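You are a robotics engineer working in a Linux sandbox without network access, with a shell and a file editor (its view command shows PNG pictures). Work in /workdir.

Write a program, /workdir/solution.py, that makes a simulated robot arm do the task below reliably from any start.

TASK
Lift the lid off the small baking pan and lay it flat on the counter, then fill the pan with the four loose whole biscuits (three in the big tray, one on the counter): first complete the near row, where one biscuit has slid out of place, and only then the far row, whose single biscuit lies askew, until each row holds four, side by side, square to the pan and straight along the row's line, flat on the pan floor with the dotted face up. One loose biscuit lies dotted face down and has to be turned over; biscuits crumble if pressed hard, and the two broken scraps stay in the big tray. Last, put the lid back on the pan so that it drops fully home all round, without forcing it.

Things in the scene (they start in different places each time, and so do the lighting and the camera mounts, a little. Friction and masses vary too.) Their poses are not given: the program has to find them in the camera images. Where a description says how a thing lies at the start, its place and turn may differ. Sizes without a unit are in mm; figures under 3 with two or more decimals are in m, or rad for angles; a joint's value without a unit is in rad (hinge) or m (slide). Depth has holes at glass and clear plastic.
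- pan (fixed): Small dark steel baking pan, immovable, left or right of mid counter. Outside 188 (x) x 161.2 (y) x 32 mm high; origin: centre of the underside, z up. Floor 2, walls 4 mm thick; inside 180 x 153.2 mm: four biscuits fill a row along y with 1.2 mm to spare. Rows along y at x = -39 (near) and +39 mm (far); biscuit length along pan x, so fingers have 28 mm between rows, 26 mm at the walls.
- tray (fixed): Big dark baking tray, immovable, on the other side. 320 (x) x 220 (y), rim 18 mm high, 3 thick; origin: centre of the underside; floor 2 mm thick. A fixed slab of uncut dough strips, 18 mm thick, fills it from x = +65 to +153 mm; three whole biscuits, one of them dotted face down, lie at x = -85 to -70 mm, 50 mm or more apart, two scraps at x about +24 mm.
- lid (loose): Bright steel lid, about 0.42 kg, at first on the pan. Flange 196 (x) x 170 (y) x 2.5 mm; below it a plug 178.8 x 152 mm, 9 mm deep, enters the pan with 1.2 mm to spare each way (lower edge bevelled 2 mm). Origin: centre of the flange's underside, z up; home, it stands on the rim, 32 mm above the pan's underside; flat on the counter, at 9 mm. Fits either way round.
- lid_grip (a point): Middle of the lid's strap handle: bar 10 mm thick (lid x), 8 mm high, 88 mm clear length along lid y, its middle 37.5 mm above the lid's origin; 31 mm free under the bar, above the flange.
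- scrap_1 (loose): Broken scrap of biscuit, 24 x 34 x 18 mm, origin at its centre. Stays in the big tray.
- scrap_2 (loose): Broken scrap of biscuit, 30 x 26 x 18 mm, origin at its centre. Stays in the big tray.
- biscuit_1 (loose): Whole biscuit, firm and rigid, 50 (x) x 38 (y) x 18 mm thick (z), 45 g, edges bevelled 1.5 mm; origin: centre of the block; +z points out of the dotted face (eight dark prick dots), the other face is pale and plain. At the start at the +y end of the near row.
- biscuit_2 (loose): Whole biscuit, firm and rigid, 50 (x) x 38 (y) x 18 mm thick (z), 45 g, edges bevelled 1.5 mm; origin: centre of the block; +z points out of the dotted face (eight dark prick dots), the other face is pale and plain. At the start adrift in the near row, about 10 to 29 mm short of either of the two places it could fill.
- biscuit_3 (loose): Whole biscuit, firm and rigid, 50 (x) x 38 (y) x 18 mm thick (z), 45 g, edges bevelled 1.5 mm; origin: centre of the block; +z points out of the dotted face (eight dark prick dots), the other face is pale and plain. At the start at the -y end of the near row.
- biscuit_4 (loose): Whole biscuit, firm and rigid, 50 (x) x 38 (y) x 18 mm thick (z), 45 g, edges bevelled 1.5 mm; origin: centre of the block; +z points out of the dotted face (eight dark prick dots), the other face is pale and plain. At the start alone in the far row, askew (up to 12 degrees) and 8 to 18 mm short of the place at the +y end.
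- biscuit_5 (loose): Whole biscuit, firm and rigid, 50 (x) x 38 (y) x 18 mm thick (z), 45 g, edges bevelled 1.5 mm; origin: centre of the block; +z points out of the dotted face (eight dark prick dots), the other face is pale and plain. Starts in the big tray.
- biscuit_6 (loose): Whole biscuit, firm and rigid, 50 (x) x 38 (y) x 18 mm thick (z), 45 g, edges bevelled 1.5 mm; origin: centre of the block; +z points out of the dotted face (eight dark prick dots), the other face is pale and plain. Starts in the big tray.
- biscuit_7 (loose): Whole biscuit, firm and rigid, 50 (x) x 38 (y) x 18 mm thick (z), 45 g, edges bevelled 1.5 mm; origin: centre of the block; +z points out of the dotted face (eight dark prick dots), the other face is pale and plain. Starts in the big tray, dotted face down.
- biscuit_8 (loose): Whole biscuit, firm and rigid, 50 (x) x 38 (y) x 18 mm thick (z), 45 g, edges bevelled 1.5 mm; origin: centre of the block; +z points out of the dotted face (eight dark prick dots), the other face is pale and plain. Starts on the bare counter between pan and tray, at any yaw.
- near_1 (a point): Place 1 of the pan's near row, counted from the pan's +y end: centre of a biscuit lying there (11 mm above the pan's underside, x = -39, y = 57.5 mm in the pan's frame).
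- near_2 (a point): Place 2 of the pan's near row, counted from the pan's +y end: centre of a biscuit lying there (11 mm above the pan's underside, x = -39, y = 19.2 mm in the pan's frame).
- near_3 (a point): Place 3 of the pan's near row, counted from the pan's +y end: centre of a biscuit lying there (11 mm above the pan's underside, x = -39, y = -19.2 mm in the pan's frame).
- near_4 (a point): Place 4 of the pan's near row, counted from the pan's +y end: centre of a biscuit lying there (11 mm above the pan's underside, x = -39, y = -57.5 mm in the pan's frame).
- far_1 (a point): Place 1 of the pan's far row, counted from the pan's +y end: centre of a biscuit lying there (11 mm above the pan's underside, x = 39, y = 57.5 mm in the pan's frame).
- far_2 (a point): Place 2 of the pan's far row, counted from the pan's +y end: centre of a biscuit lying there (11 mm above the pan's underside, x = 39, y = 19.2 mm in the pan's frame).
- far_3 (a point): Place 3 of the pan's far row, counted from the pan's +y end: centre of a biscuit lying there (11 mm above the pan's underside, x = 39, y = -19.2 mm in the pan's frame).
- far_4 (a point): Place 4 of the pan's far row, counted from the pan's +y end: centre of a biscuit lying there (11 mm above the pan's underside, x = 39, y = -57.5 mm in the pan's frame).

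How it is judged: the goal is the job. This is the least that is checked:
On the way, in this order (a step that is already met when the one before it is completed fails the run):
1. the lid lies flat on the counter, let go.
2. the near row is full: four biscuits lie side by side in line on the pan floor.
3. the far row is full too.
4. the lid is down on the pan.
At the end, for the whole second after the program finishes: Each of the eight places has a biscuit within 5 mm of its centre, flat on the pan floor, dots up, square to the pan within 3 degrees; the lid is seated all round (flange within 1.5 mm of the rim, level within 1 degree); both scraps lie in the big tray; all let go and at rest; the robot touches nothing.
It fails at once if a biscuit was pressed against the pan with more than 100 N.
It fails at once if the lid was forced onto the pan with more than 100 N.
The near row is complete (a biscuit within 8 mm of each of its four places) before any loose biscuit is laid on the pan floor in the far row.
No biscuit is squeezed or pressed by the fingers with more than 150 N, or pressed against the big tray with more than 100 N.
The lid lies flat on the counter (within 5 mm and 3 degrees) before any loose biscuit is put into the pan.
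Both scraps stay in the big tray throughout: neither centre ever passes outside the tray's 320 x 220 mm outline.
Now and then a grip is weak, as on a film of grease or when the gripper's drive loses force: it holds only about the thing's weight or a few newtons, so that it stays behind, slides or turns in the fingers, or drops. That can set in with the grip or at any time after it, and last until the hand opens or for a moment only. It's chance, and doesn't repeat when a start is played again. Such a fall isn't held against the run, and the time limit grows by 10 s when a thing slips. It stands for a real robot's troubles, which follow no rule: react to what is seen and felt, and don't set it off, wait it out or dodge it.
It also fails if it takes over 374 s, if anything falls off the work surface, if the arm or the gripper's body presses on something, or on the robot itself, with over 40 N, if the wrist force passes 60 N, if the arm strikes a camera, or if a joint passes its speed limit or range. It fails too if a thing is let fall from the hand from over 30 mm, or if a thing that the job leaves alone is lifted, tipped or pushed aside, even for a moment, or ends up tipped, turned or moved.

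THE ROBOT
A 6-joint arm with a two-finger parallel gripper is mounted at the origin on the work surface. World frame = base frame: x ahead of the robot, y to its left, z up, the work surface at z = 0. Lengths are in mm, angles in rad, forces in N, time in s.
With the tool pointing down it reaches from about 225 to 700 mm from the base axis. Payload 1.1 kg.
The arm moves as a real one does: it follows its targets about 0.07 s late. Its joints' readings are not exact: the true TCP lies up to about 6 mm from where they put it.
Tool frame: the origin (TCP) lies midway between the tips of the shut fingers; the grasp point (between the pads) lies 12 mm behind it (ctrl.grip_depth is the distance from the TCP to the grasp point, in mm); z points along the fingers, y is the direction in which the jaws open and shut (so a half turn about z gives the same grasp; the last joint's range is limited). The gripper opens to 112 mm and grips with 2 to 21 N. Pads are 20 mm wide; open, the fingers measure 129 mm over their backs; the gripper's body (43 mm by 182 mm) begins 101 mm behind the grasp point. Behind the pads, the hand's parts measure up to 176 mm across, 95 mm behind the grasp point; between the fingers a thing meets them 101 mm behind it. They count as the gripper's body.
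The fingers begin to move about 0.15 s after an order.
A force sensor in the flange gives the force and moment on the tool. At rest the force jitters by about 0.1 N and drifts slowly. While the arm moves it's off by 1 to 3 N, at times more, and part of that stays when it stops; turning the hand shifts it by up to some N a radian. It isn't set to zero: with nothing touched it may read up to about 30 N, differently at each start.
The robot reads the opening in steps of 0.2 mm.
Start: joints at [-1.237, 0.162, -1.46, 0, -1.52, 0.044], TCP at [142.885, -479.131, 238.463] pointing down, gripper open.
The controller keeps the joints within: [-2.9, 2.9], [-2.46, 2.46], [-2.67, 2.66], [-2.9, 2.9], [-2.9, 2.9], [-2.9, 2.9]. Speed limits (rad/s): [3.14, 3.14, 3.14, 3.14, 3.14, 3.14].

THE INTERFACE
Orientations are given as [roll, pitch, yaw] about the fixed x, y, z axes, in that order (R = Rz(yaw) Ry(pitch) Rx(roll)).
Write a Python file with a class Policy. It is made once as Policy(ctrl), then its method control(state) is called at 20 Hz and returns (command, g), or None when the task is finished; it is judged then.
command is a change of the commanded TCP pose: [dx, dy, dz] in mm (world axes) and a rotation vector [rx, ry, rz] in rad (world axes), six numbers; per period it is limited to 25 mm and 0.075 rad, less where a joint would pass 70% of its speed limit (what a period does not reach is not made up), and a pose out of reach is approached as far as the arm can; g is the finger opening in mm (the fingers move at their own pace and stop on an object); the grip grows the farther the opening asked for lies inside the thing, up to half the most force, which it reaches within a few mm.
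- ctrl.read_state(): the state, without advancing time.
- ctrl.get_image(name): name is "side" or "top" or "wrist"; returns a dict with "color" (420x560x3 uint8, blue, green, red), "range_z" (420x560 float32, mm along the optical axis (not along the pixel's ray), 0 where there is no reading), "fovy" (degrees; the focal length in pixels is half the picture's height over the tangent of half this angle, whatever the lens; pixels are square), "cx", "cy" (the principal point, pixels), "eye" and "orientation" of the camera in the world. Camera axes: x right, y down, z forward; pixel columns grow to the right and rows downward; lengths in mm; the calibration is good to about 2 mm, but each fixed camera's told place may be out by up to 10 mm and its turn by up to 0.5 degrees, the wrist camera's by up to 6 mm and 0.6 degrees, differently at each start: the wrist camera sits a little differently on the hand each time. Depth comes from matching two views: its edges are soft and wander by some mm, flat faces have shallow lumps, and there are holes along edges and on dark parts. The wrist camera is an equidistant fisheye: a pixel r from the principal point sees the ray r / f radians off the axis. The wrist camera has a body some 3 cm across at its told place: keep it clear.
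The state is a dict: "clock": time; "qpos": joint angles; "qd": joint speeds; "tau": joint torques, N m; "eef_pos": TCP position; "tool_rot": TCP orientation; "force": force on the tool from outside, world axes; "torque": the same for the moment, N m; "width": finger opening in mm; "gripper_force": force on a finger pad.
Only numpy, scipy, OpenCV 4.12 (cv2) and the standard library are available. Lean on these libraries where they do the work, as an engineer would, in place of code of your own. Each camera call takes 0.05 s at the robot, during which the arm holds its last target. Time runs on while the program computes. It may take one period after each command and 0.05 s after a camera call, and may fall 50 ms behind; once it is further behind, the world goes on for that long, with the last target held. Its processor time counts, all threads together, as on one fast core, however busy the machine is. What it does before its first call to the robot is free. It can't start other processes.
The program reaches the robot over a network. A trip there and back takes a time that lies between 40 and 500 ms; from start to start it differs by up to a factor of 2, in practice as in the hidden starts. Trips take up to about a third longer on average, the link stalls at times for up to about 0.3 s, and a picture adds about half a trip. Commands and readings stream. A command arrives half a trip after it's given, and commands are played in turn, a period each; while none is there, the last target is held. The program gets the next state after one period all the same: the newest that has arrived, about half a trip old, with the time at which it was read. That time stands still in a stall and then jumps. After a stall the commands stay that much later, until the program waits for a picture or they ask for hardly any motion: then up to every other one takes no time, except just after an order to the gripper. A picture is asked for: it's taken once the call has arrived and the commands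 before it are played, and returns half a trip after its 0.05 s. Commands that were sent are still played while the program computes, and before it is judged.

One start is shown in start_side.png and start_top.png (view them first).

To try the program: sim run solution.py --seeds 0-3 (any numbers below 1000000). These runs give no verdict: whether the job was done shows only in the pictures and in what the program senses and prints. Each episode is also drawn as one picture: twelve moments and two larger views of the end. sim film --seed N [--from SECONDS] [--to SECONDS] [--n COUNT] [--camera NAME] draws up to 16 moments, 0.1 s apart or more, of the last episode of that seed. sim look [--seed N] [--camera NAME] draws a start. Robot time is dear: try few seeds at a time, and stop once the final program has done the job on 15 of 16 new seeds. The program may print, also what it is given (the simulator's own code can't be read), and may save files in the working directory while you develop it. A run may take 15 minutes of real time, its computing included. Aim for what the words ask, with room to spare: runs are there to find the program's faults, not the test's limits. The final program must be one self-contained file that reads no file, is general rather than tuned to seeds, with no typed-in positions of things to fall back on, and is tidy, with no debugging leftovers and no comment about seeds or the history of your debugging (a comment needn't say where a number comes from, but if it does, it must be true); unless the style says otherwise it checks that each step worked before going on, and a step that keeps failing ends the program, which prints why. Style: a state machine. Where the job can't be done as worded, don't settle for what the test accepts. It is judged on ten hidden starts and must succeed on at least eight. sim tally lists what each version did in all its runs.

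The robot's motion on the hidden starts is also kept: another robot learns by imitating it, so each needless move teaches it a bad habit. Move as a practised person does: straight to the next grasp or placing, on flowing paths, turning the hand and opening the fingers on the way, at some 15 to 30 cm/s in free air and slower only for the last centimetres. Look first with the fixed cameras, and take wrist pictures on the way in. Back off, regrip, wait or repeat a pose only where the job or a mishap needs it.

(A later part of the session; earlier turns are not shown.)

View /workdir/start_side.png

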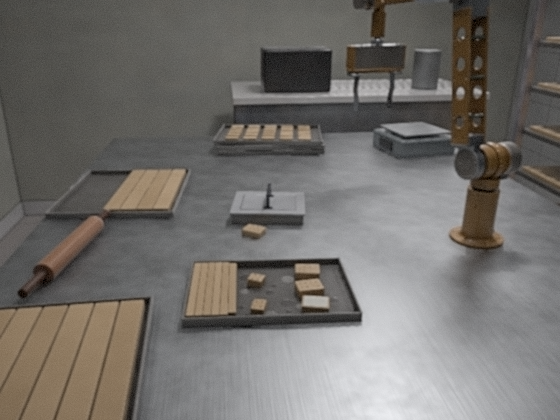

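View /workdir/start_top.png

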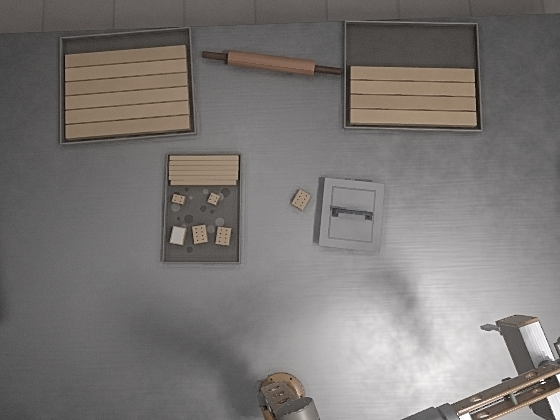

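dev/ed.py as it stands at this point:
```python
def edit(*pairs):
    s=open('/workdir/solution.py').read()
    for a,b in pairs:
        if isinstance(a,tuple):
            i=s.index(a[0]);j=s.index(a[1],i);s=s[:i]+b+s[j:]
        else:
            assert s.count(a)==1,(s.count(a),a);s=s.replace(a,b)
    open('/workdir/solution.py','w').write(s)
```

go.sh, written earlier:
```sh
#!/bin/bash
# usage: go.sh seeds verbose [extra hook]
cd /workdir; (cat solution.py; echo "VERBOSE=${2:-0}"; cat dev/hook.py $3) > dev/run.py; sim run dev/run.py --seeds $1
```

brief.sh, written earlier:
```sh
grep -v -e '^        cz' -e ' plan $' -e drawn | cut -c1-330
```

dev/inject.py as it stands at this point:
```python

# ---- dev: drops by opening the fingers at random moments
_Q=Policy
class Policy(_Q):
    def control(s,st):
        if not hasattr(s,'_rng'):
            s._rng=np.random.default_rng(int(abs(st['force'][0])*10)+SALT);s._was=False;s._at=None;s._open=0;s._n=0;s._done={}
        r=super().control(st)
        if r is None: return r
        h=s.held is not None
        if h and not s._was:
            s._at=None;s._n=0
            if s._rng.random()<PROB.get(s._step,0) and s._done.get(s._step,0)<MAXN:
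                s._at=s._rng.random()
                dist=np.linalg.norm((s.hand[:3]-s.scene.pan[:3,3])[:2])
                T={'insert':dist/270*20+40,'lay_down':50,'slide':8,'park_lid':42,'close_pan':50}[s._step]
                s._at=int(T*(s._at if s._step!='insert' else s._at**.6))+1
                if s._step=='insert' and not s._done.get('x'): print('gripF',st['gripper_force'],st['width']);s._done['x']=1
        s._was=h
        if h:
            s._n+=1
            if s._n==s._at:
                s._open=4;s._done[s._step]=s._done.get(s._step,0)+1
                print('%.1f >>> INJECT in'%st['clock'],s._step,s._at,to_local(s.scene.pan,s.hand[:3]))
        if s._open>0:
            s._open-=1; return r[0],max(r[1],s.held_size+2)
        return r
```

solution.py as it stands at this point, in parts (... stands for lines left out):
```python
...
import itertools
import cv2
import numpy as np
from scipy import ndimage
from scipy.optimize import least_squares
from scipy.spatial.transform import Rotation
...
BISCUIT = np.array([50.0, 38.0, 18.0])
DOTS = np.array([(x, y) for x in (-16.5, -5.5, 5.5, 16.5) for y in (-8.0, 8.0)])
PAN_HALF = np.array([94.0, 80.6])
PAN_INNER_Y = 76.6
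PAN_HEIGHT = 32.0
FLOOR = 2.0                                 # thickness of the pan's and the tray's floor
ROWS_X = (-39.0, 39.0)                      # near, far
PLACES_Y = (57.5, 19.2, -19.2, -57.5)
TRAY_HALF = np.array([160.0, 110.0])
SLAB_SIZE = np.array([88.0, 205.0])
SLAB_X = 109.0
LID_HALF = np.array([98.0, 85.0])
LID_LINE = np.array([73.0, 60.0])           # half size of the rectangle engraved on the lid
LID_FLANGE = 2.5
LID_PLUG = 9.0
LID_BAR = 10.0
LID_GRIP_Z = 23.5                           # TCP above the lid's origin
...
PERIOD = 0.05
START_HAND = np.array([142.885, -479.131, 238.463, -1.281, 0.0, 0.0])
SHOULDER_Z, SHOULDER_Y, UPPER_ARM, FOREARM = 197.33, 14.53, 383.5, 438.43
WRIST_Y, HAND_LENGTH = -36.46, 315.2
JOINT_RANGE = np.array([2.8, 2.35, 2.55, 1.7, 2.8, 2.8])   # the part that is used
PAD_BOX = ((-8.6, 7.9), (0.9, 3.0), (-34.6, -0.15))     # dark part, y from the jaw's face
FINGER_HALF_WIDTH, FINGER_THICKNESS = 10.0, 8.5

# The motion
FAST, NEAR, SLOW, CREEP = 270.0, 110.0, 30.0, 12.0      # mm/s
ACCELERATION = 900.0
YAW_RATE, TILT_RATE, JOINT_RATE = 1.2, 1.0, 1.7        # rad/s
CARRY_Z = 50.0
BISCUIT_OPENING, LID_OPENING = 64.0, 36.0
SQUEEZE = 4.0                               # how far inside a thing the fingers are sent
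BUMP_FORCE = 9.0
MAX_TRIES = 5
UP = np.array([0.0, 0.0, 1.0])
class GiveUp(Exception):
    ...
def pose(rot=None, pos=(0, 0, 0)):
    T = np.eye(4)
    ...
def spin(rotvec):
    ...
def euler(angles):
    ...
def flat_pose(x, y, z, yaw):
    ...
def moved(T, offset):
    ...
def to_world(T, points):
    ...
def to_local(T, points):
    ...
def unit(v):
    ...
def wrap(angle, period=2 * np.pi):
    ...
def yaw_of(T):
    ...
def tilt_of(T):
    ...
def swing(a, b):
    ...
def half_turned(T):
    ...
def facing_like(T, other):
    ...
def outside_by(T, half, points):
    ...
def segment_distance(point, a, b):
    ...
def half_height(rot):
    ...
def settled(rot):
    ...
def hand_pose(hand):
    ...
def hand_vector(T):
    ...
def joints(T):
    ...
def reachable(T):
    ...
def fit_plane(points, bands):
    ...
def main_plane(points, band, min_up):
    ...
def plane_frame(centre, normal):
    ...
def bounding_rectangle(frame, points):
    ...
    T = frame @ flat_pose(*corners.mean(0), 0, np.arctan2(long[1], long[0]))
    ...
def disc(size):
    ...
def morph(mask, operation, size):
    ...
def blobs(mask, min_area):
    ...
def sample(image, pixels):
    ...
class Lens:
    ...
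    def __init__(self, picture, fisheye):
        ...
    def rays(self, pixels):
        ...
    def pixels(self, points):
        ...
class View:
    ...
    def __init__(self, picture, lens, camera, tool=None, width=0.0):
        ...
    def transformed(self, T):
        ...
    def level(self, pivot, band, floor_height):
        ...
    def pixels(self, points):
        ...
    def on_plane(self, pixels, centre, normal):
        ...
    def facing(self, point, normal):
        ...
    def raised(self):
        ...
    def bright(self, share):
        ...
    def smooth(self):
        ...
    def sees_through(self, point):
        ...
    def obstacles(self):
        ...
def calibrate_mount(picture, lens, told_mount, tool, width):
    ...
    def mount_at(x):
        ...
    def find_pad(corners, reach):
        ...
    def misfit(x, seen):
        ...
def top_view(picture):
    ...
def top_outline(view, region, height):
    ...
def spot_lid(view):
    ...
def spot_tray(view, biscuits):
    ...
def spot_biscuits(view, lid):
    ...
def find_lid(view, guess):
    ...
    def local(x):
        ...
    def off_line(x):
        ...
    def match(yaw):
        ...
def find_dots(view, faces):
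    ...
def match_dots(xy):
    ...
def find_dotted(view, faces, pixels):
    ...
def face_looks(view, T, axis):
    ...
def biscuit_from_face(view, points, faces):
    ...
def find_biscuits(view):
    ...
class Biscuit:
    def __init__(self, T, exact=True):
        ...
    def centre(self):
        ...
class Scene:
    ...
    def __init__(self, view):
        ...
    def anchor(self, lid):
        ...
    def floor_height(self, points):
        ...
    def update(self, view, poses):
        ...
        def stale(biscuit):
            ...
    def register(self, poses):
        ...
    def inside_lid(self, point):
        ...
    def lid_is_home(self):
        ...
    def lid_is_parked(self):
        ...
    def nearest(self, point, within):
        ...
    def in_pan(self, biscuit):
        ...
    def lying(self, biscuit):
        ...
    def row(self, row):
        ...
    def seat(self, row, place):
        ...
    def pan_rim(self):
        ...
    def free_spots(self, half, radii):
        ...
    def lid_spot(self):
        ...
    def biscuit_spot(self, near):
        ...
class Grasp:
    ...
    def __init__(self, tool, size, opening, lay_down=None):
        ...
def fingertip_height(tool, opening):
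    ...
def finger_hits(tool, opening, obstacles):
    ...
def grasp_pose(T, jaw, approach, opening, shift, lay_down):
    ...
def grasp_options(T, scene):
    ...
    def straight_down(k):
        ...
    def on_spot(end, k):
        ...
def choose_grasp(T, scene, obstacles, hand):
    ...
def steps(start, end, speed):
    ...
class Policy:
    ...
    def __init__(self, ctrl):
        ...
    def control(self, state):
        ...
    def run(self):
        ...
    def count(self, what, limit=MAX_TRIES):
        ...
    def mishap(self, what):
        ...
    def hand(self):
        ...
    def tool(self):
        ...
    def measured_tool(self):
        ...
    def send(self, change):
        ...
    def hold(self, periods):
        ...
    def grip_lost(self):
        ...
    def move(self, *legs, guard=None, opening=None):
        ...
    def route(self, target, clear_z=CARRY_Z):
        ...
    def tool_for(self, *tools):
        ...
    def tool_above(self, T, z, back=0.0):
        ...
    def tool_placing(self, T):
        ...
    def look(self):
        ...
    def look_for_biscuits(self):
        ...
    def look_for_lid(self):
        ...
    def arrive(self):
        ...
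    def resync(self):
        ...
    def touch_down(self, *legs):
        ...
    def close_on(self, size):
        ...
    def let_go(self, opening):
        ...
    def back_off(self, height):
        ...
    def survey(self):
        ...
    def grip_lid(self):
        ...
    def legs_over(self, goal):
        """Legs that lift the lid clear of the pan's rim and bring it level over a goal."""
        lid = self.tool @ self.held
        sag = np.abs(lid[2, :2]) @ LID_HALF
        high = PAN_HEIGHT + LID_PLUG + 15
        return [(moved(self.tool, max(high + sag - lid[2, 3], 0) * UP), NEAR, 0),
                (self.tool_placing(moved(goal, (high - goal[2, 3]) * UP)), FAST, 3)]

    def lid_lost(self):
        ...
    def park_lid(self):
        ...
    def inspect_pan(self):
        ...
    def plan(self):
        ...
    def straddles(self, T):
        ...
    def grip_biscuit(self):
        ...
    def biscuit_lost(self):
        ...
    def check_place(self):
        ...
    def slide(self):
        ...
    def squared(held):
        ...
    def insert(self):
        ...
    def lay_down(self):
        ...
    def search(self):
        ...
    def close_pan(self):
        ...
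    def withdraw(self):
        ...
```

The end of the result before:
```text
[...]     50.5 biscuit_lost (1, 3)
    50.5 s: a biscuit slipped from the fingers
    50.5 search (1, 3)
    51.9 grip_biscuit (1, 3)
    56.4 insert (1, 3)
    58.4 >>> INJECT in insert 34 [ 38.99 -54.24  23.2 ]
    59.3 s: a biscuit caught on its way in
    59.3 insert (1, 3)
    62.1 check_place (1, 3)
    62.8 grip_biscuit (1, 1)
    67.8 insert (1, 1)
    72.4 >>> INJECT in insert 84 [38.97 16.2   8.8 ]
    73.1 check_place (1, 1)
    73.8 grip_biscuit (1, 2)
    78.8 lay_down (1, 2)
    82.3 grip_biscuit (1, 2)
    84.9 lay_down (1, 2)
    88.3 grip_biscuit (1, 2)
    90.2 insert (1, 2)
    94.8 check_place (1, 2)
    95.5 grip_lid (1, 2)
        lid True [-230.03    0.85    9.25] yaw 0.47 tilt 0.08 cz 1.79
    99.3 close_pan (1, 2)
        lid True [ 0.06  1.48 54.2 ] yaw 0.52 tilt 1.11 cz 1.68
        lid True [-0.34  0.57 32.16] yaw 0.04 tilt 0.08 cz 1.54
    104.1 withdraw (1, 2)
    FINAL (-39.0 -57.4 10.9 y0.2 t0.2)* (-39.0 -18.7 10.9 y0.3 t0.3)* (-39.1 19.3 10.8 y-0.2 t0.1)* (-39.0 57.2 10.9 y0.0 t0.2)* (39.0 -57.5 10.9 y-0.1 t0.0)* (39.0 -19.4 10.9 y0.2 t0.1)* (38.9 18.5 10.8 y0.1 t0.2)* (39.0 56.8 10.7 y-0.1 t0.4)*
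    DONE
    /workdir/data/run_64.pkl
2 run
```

```bash
cd /workdir; python3 dev/show.py 64 19 63; cp data/a.png data/c.png; python3 dev/show.py 64 49 106; grep -A3 -e "^    50.5 search" -e "59.3 ins" -e "56.4 insert" data/out.txt | cut -c1-400
```

View /workdir/data/a.png

View /workdir/data/b.png

```text
    50.5 search (1, 3)
        cz 1.80 (-38.9 -57.5 10.9 y0.1 t0.3) (-39.0 -18.8 10.9 y0.4 t0.4) (-39.0 19.2 11.0 y-0.1 t0.2) (-39.0 57.2 10.9 y0.0 t0.2) (-137.3 464.1 10.9 y1.3 t179.8)* (-145.0 599.3 10.8 y7.7 t0.2)* (24.4 8.5 10.9 y1.8 t0.7) (39.0 56.8 10.9 y0.1 t0.3) 
    51.9 plan 
    51.9 grip_biscuit (1, 3)
    56.4 insert (1, 3)
        cz 1.55 (-38.9 -57.5 10.9 y0.2 t0.1) (-39.0 -19.0 10.9 y0.1 t0.2) (-39.0 19.2 11.0 y-0.1 t0.2)* (-39.0 57.2 10.9 y0.0 t0.2)* (-137.7 464.7 10.9 y1.3 t179.8)* (-145.4 600.0 10.8 y7.7 t0.2)* (39.1 56.6 11.0 y-0.2 t1.2) HELD [ 0.36 -0.01 -4.52] tilt 0.4 yaw -0.1
    58.4 >>> INJECT in insert 34 [ 38.99 -54.24  23.2 ]
    59.3 s: a biscuit caught on its way in
    59.3 insert (1, 3)
        cz 1.51 (-39.0 -57.7 10.9 y0.1 t0.1) (-39.0 -19.0 10.9 y0.2 t0.5) (-39.0 19.2 11.0 y-0.1 t0.2)* (-39.0 57.2 10.9 y0.0 t0.2)* (-137.8 464.5 10.9 y1.3 t179.8)* (-145.5 599.8 10.8 y7.7 t0.2)* (39.1 56.6 11.0 y-0.2 t1.2)* HELD [-2.76 -0.    4.89] tilt 0.2 yaw 0.5
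    62.1 check_place (1, 3)
        cz 1.34 (-39.0 -57.5 10.9 y-0.0 t0.3) (-39.0 -19.0 10.9 y0.2 t0.5)* (-39.0 19.2 11.0 y-0.1 t0.2)* (-39.0 57.2 10.9 y0.0 t0.2)* (-137.8 464.7 10.9 y1.3 t179.8)* (-145.5 600.0 10.8 y7.7 t0.2)* (39.0 -57.5 10.9 y-0.4 t0.1) (39.1 56.6 11.0 y-0.2 t1.2)*
```

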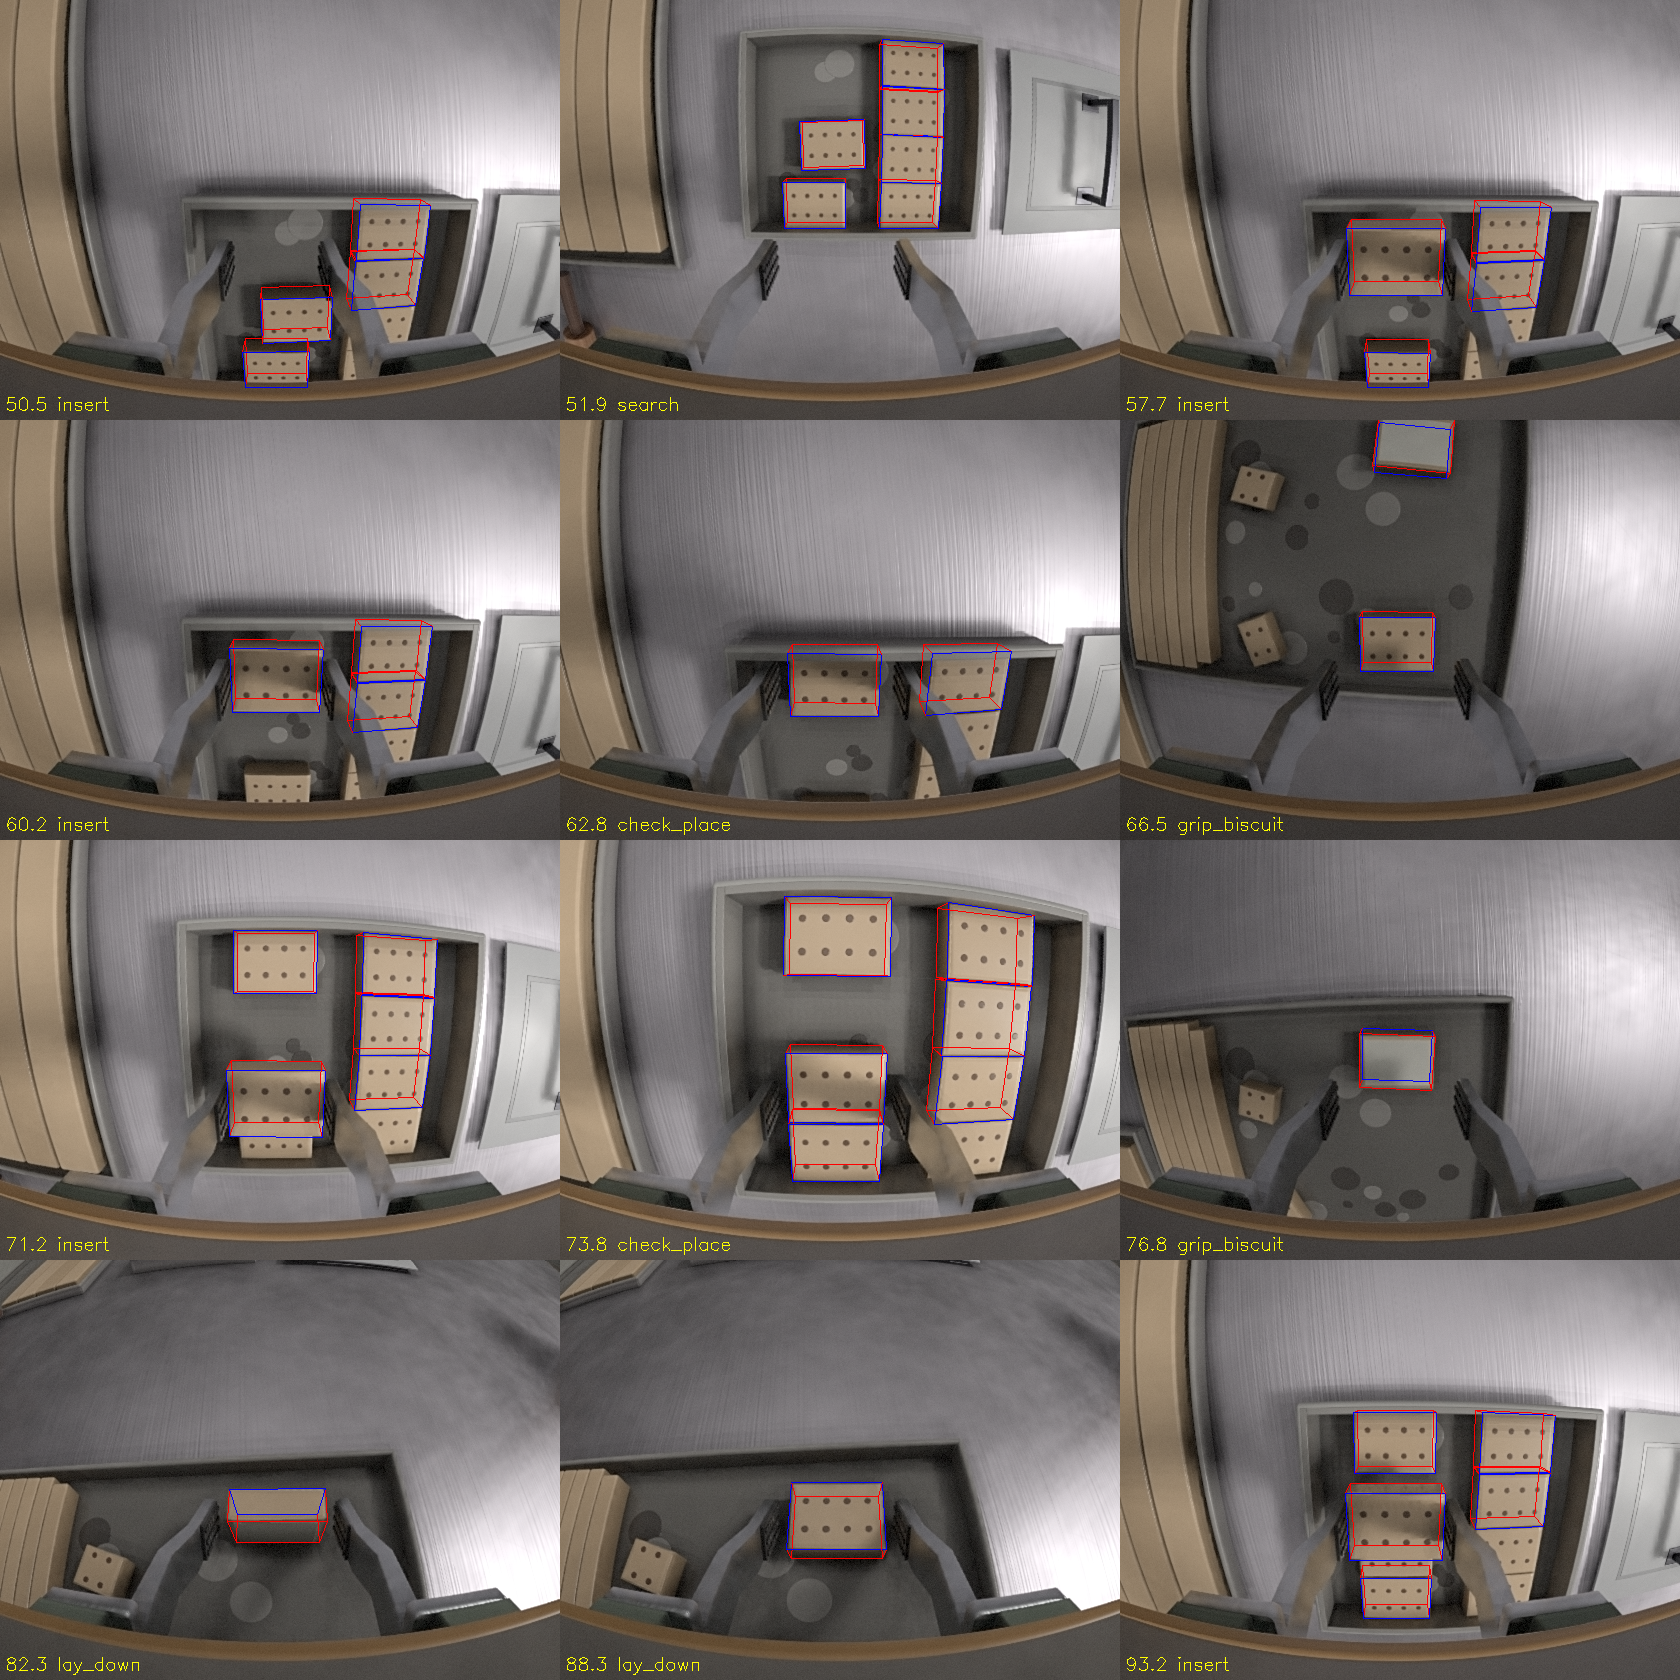

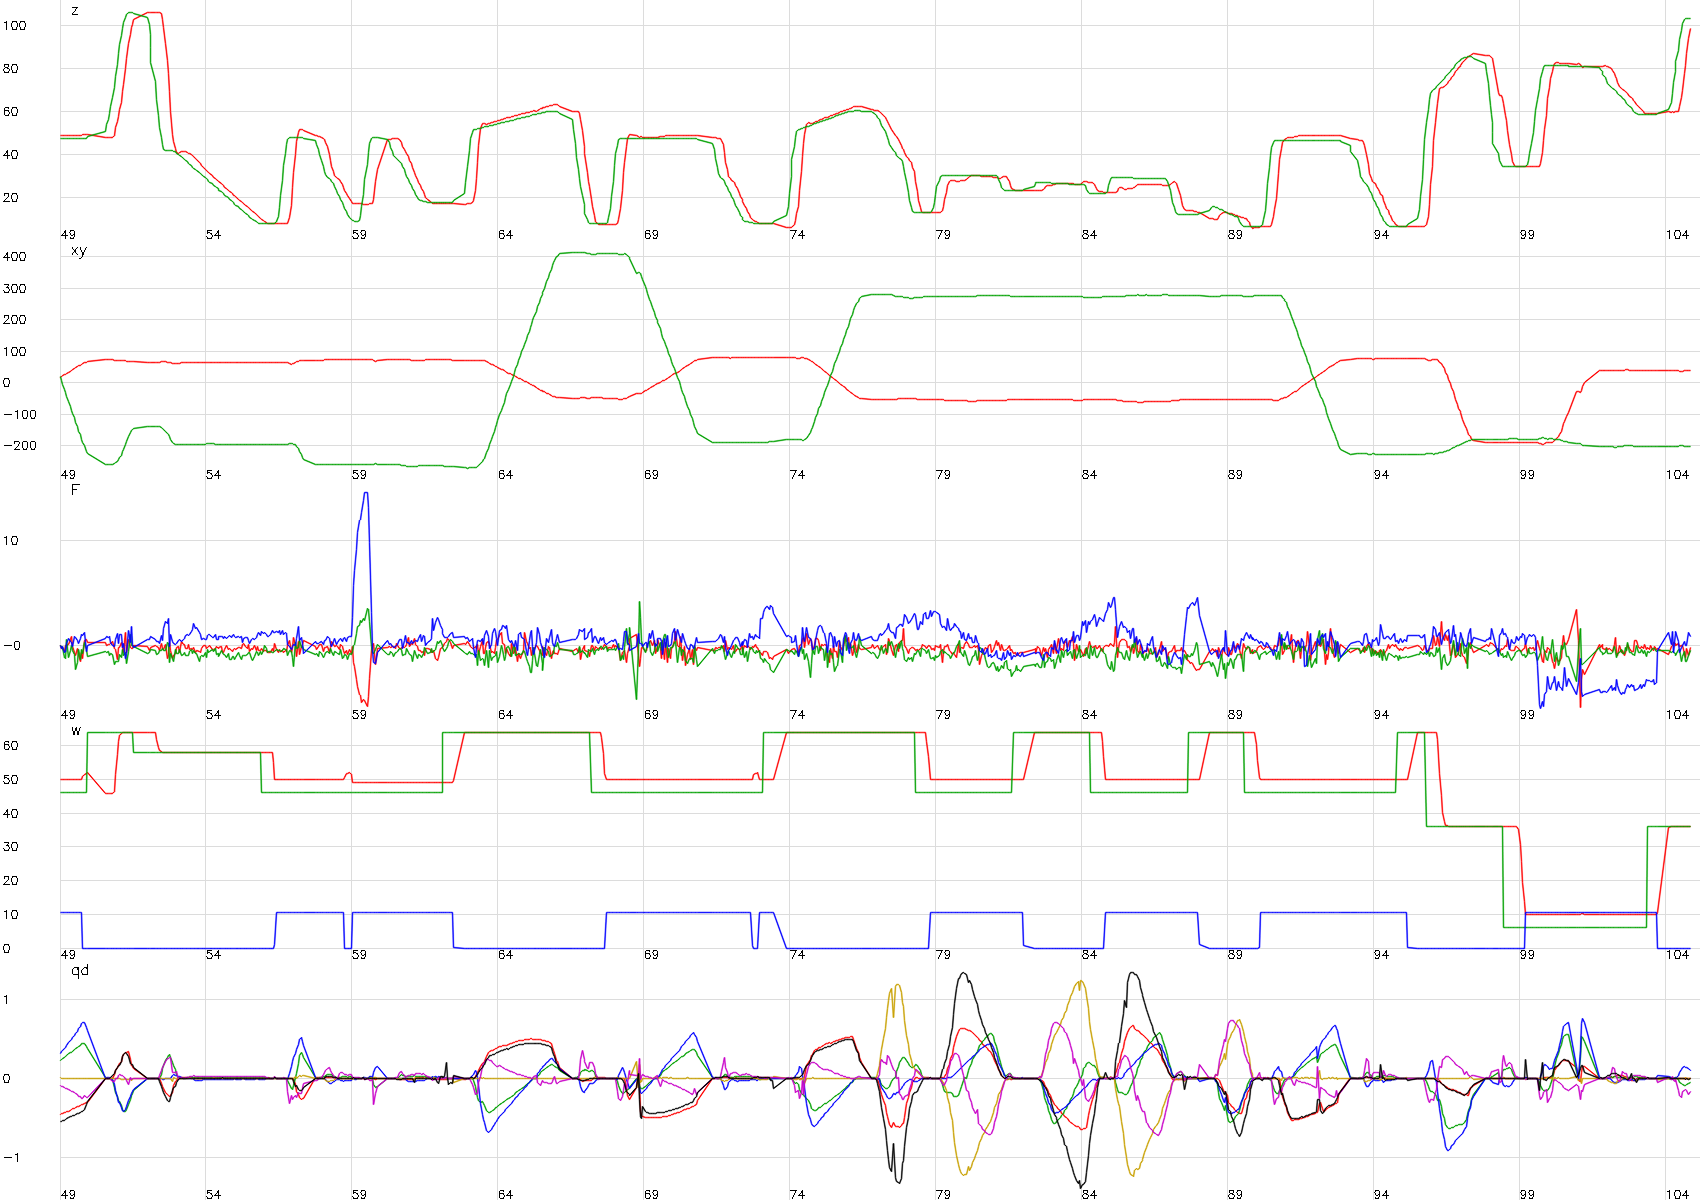

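```bash
cd /workdir; cat > dev/e5.py <<'E'
from ed import edit
edit(("(high - goal[2, 3]) * UP)), FAST, 3)]","(high - goal[2, 3]) * UP)), LADEN, 3)]"),
("FAST, NEAR, SLOW, CREEP = 270.0, 110.0, 30.0, 12.0      # mm/s","FAST, LADEN, NEAR, SLOW, CREEP = 270.0, 190.0, 110.0, 30.0, 14.0    # mm/s"))
E
python3 dev/e5.py; echo "SALT=1;MAXN=2;PROB={'insert':.5,'lay_down':.6,'park_lid':.9,'close_pan':.9}" > dev/cfg.py
sed -i "s/'park_lid':42,'close_pan':50/'park_lid':30,'close_pan':40/; s/'lay_down':50/'lay_down':38/; s/s._at if s._step!='insert' else s._at\*\*.6/s._at/; s/dist\/270\*20+40/dist\/270*20+16/" dev/inject.py
dev/go.sh 7-10 1 "dev/cfg.py dev/inject.py" > data/out.txt; sh dev/brief.sh < data/out.txt
```

```text
seed 7: ran (80.82 s, 0.77 s of it while the program computed)
  peaks (forces smoothed over 0.04 s; joint_speed as a share of its limit): {'wrist_N': 16.51, 'joint_speed': 0.4}
  printed:
    0.0 survey None
    0.0 grip_lid None
        lid True [ 8.25  4.8  32.42] yaw 0.14 tilt 0.08 cz -0.04
    6.5 park_lid None
    7.2 >>> INJECT in park_lid 14 [-32.59  -0.03  79.6 ]
    8.1 lid_lost None
    8.1 s: the lid slipped from the fingers
        lid True [-49.99  -0.03  38.79] yaw 0.11 tilt 3.75 cz -0.09
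    9.5 grip_lid None
    11.2 park_lid None
        lid True [-220.09    0.29    9.38] yaw -0.08 tilt 0.12 cz 0.16
    15.1 inspect_pan None
    17.0 grip_biscuit (0, 2)
    18.6 slide (0, 2)
    19.5 check_place (0, 2)
    20.2 grip_biscuit (0, 1)
    24.1 insert (0, 1)
    gripF 10.498762091301614 49.878
    24.1 >>> INJECT in insert 1 [-218.64 -335.66    4.91]
    25.0 biscuit_lost (0, 1)
    25.0 s: a biscuit slipped from the fingers
    25.0 search (0, 1)
    26.9 grip_biscuit (0, 1)
    29.5 insert (0, 1)
    31.5 >>> INJECT in insert 42 [-40.35  16.46  46.  ]
    32.2 s: a biscuit cannot go in as it is held
    32.2 lay_down (0, 1)
    32.5 biscuit_lost (0, 1)
    32.5 s: a biscuit slipped from the fingers
    32.5 search (0, 1)
    33.6 grip_biscuit (0, 1)
    35.8 insert (0, 1)
    38.5 s: a biscuit caught on its way in
    38.5 insert (0, 1)
    39.5 s: a biscuit cannot go in as it is held
    39.5 lay_down (0, 1)
    43.9 grip_biscuit (0, 1)
    44.8 insert (0, 1)
    48.0 s: a biscuit caught on its way in
    48.0 insert (0, 1)
    50.7 check_place (0, 1)
    51.5 grip_biscuit (1, 0)
    54.3 slide (1, 0)
    55.1 check_place (1, 0)
    55.9 grip_biscuit (1, 3)
    61.2 insert (1, 3)
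    66.6 check_place (1, 3)
    67.3 grip_biscuit (1, 1)
    72.6 insert (1, 1)
    78.5 check_place (1, 1)
    79.3 grip_biscuit (1, 2)
    GAVE UP grip_biscuit the thing is out of reach
    /workdir/data/run_34.pkl
seed 8: ran (112.22 s, 0.49 s of it while the program computed)
  peaks (forces smoothed over 0.04 s; joint_speed as a share of its limit): {'wrist_N': 7.52, 'joint_speed': 0.55}
  printed:
    0.0 survey None
    0.0 grip_lid None
        lid True [ 1.31 10.05 32.24] yaw 0.99 tilt 0.08 cz 1.34
    4.9 park_lid None
    5.3 >>> INJECT in park_lid 8 [-0.49 -2.06 79.03]
    6.1 lid_lost None
    6.1 s: the lid slipped from the fingers
        lid True [ 0.38 -0.25 32.25] yaw 0.07 tilt 0.07 cz 1.51
    7.7 grip_lid None
    9.3 park_lid None
    10.1 >>> INJECT in park_lid 18 [-16.05 -68.66  79.57]
    11.0 lid_lost None
    11.0 s: the lid slipped from the fingers
        lid False [ -25.01 -119.27   32.  ] yaw 0.12 tilt 0.00 cz 1.51
    12.6 grip_lid None
        lid False [ -25.01 -119.27   32.  ] yaw 0.12 tilt 0.00 cz 1.34
    13.6 s: the lid is not where it was expected
    13.6 grip_lid None
        lid False [ -25.01 -119.27   32.  ] yaw 0.12 tilt 0.00 cz 1.55
    14.6 s: the lid is not where it was expected
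    14.6 grip_lid None
        lid False [ -25.01 -119.27   32.  ] yaw 0.12 tilt 0.00 cz 1.72
    15.5 s: the lid is not where it was expected
    15.5 grip_lid None
        lid False [ -25.01 -119.27   32.  ] yaw 0.12 tilt 0.00 cz 1.88
    16.5 s: the lid is not where it was expected
    16.5 grip_lid None
        lid True [-21.16 -85.21  39.78] yaw 0.67 tilt 24.89 cz 2.05
    19.9 park_lid None
        lid True [ -50.2  -211.55    9.3 ] yaw 0.29 tilt 0.07 cz 1.05
    23.6 inspect_pan None
    25.7 grip_biscuit (0, 2)
    27.4 slide (0, 2)
    28.1 check_place (0, 2)
    28.8 grip_biscuit (0, 1)
    32.8 insert (0, 1)
    gripF 10.498733710701345 49.878
    33.0 >>> INJECT in insert 5 [  4.82 180.97  24.97]
    33.9 biscuit_lost (0, 1)
    33.9 s: a biscuit slipped from the fingers
    33.9 search (0, 1)
    35.5 grip_biscuit (0, 1)
    38.1 insert (0, 1)
    38.8 biscuit_lost (0, 1)
    38.8 s: a biscuit slipped from the fingers
    38.8 search (0, 1)
    40.8 grip_biscuit (0, 1)
    43.4 insert (0, 1)
    44.0 >>> INJECT in insert 12 [  3.16 156.91  46.  ]
    44.9 biscuit_lost (0, 1)
    44.9 s: a biscuit slipped from the fingers
    44.9 search (0, 1)
    46.0 grip_biscuit (0, 1)
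    48.4 insert (0, 1)
    52.0 check_place (0, 1)
    52.6 grip_biscuit (1, 0)
    55.4 slide (1, 0)
    56.0 check_place (1, 0)
    56.8 grip_biscuit (1, 3)
    60.4 insert (1, 3)
    64.9 check_place (1, 3)
    65.6 grip_biscuit (1, 1)
    69.9 insert (1, 1)
    74.4 check_place (1, 1)
    75.1 grip_biscuit (1, 2)
    80.0 lay_down (1, 2)
    83.7 grip_biscuit (1, 2)
    86.4 lay_down (1, 2)
    87.6 >>> INJECT in lay_down 25 [-115.72  403.37   28.38]
    88.5 biscuit_lost (1, 2)
    88.5 s: a biscuit slipped from the fingers
    88.9 search (1, 2)
    90.7 grip_biscuit (1, 2)
    92.4 insert (1, 2)
    96.8 check_place (1, 2)
    97.5 grip_lid (1, 2)
        lid True [ -50.38 -211.74    9.31] yaw 0.40 tilt 0.06 cz 1.25
    101.0 close_pan (1, 2)
    101.0 >>> INJECT in close_pan 1 [ -50.37 -211.72   33.46]
    101.9 lid_lost (1, 2)
    101.9 s: the lid slipped from the fingers
        lid True [ -50.63 -211.47    9.28] yaw 0.30 tilt 0.05 cz 1.48
    103.1 grip_lid (1, 2)
    104.9 close_pan (1, 2)
        lid True [ 0.12  1.15 56.12] yaw 0.37 tilt 0.15 cz 1.24
        lid True [-0.4   0.33 32.23] yaw 0.02 tilt 0.11 cz 1.15
    110.0 withdraw (1, 2)
    FINAL (-38.9 -57.2 10.9 y0.2 t0.2)* (-39.8 -19.3 10.9 y0.4 t0.2)* (-39.0 19.2 11.0 y0.1 t0.4)* (-38.9 57.3 10.9 y0.1 t0.2)* (38.7 -57.0 10.9 y0.1 t0.2)* (38.9 -18.5 10.9 y-0.1 t0.3)* (39.0 19.7 11.0 y-0.0 t0.0)* (39.7 57.5 11.0 y-0.0 t0.0)*
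    DONE
    /workdir/data/run_2.pkl
seed 9: ran (108.12 s, 0.29 s of it while the program computed)
  peaks (forces smoothed over 0.04 s; joint_speed as a share of its limit): {'wrist_N': 6.56, 'joint_speed': 0.55}
  printed:
    0.0 survey None
    0.0 grip_lid None
        lid True [-13.94   1.64  32.36] yaw -1.28 tilt 0.07 cz 0.14
    6.3 park_lid None
    7.0 >>> INJECT in park_lid 16 [-50.42  -0.02  79.59]
    7.9 lid_lost None
    7.9 s: the lid slipped from the fingers
        lid True [-67.08  -0.05  39.64] yaw -0.25 tilt 4.32 cz 0.12
    9.4 grip_lid None
    11.0 park_lid None
    11.3 >>> INJECT in park_lid 7 [-65.82  -0.07  84.44]
    12.1 lid_lost None
    12.1 s: the lid slipped from the fingers
        lid True [-72.41   1.23  41.12] yaw -0.47 tilt 0.91 cz 0.11
    13.5 grip_lid None
    15.2 park_lid None
        lid True [-220.28    0.1     9.33] yaw -0.01 tilt 0.08 cz 0.31
    18.5 inspect_pan None
    20.4 grip_biscuit (0, 1)
    22.1 slide (0, 1)
    22.8 check_place (0, 1)
    23.6 grip_biscuit (0, 2)
    27.3 insert (0, 2)
    gripF 10.498776246649868 49.878
    27.4 >>> INJECT in insert 2 [-102.38 -214.76    7.39]
    28.2 biscuit_lost (0, 2)
    28.2 s: a biscuit slipped from the fingers
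    28.2 search (0, 2)
    29.6 grip_biscuit (0, 3)
    32.5 slide (0, 3)
    33.0 check_place (0, 3)
    33.7 grip_biscuit (0, 2)
    36.9 insert (0, 2)
    37.4 >>> INJECT in insert 11 [-100.47 -190.55   46.  ]
    38.4 biscuit_lost (0, 2)
    38.4 s: a biscuit slipped from the fingers
    38.4 search (0, 2)
    39.6 grip_biscuit (0, 2)
    42.4 insert (0, 2)
    45.8 check_place (0, 2)
    46.6 grip_biscuit (1, 0)
    49.4 slide (1, 0)
    50.2 check_place (1, 0)
    50.9 grip_biscuit (1, 3)
    55.8 insert (1, 3)
    61.2 check_place (1, 3)
    62.0 grip_biscuit (1, 1)
    66.8 insert (1, 1)
    72.5 check_place (1, 1)
    73.2 grip_biscuit (1, 2)
    79.2 lay_down (1, 2)
    82.8 grip_biscuit (1, 2)
    85.4 lay_down (1, 2)
    89.0 grip_biscuit (1, 2)
    91.0 insert (1, 2)
    96.2 check_place (1, 2)
    97.0 grip_lid (1, 2)
        lid True [-220.27   -0.35    9.35] yaw 0.03 tilt 0.06 cz 0.27
    100.7 close_pan (1, 2)
        lid True [ 0.37 -2.17 55.48] yaw -0.15 tilt 0.32 cz 0.16
        lid True [-0.02 -0.51 32.4 ] yaw -0.01 tilt 0.08 cz 0.18
    105.8 withdraw (1, 2)
    FINAL (-38.9 -57.6 11.0 y-0.1 t0.3)* (-39.0 -19.1 11.0 y-0.0 t0.2)* (-39.5 19.3 11.0 y-0.7 t0.8)* (-38.8 57.5 11.0 y-0.1 t0.2)* (39.0 -57.9 11.1 y-0.1 t0.1)* (38.7 -19.0 11.0 y0.3 t0.1)* (38.5 19.4 10.9 y0.2 t0.3)* (39.2 57.6 10.9 y0.4 t0.1)*
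    DONE
    /workdir/data/run_64.pkl
seed 10: ran (112.03 s, 0.58 s of it while the program computed)
  peaks (forces smoothed over 0.04 s; joint_speed as a share of its limit): {'wrist_N': 8.14, 'joint_speed': 0.62}
  printed:
    0.0 survey None
    0.0 grip_lid None
        lid True [ 1.5  10.81 32.29] yaw -0.65 tilt 0.11 cz 0.77
    4.8 park_lid None
    4.8 >>> INJECT in park_lid 2 [-0.01 -0.04 58.18]
    5.9 lid_lost None
    5.9 s: the lid slipped from the fingers
        lid True [-0.92  0.71 32.28] yaw 0.09 tilt 0.03 cz 0.87
    7.3 grip_lid None
    9.0 park_lid None
    10.2 >>> INJECT in park_lid 26 [-142.95    0.27   79.52]
    11.1 lid_lost None
    11.1 s: the lid slipped from the fingers
        lid True [-164.62    1.04   26.77] yaw -0.42 tilt 11.70 cz 0.95
    12.4 grip_lid None
    14.1 park_lid None
        lid True [-229.87   -1.1     9.28] yaw 0.14 tilt 0.05 cz 0.69
    17.1 inspect_pan None
    19.0 grip_biscuit (0, 1)
    20.7 slide (0, 1)
    21.4 check_place (0, 1)
    22.1 grip_biscuit (0, 2)
    25.0 insert (0, 2)
    28.2 check_place (0, 2)
    28.9 grip_biscuit (1, 0)
    31.7 slide (1, 0)
    32.5 check_place (1, 0)
    33.2 grip_biscuit (1, 3)
    36.8 insert (1, 3)
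    gripF 10.49362688252586 49.878
    37.6 biscuit_lost (1, 3)
    37.6 s: a biscuit slipped from the fingers
    37.6 search (1, 3)
    39.0 grip_biscuit (1, 3)
    40.7 insert (1, 3)
    45.7 check_place (1, 3)
    46.3 grip_biscuit (1, 1)
    50.5 insert (1, 1)
    55.1 check_place (1, 1)
    55.8 grip_biscuit (0, 0)
    57.2 grip_biscuit (1, 2)
    62.1 lay_down (1, 2)
    62.6 >>> INJECT in lay_down 11 [ 71.92 490.05  28.38]
    63.4 biscuit_lost (1, 2)
    63.4 s: a biscuit slipped from the fingers
    63.9 search (1, 2)
    65.1 grip_biscuit (1, 2)
    67.3 lay_down (1, 2)
    67.3 >>> INJECT in lay_down 1 [ 64.9  488.13  11.89]
    68.2 biscuit_lost (1, 2)
    68.2 s: a biscuit slipped from the fingers
    68.5 search (1, 2)
    69.9 grip_biscuit (1, 2)
    72.4 lay_down (1, 2)
    76.5 grip_biscuit (1, 2)
    80.2 lay_down (1, 2)
    84.9 grip_biscuit (1, 2)
    86.8 insert (1, 2)
    91.5 check_place (1, 2)
    92.2 grip_lid (1, 2)
        lid True [-229.98   -1.27    9.32] yaw 0.13 tilt 0.08 cz 0.83
    95.9 close_pan (1, 2)
    96.8 >>> INJECT in close_pan 20 [-179.42   -1.07   79.61]
    97.7 lid_lost (1, 2)
    97.7 s: the lid slipped from the fingers
        lid True [-157.72   -1.16   27.73] yaw 0.13 tilt 12.16 cz 0.93
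    99.0 grip_lid (1, 2)
    100.7 close_pan (1, 2)
        lid True [ 0.99  0.74 55.9 ] yaw 0.32 tilt 0.83 cz 0.71
        lid True [ 0.5  -0.79 35.95] yaw 0.08 tilt 2.21 cz 0.65
    105.3 s: the lid is not home
    105.3 grip_lid (1, 2)
    106.3 close_pan (1, 2)
        lid True [ 0.23 -2.16 56.85] yaw -0.12 tilt 0.50 cz 0.71
    108.5 >>> INJECT in close_pan 38 [-0.16  0.32 59.16]
        lid True [ 0.17 -0.48 32.29] yaw 0.14 tilt 0.09 cz 0.65
    109.8 withdraw (1, 2)
    FINAL (-39.3 -57.6 11.0 y0.0 t0.1)* (-39.0 -19.1 11.0 y-0.1 t0.2)* (-38.9 19.4 11.0 y0.0 t0.2)* (-50.2 36.2 10.8 y-71.5 t179.3)* (-38.7 57.3 11.0 y0.1 t0.2)* (39.5 -57.7 11.0 y0.2 t0.1)* (38.9 -19.2 11.0 y0.0 t0.2)* (39.2 19.3 10.9 y-0.1 t0.1)* (39.1 57.4 10.9 y-0.1 t0.5)*
    DONE
    /workdir/data/run_42.pkl
4 run
```

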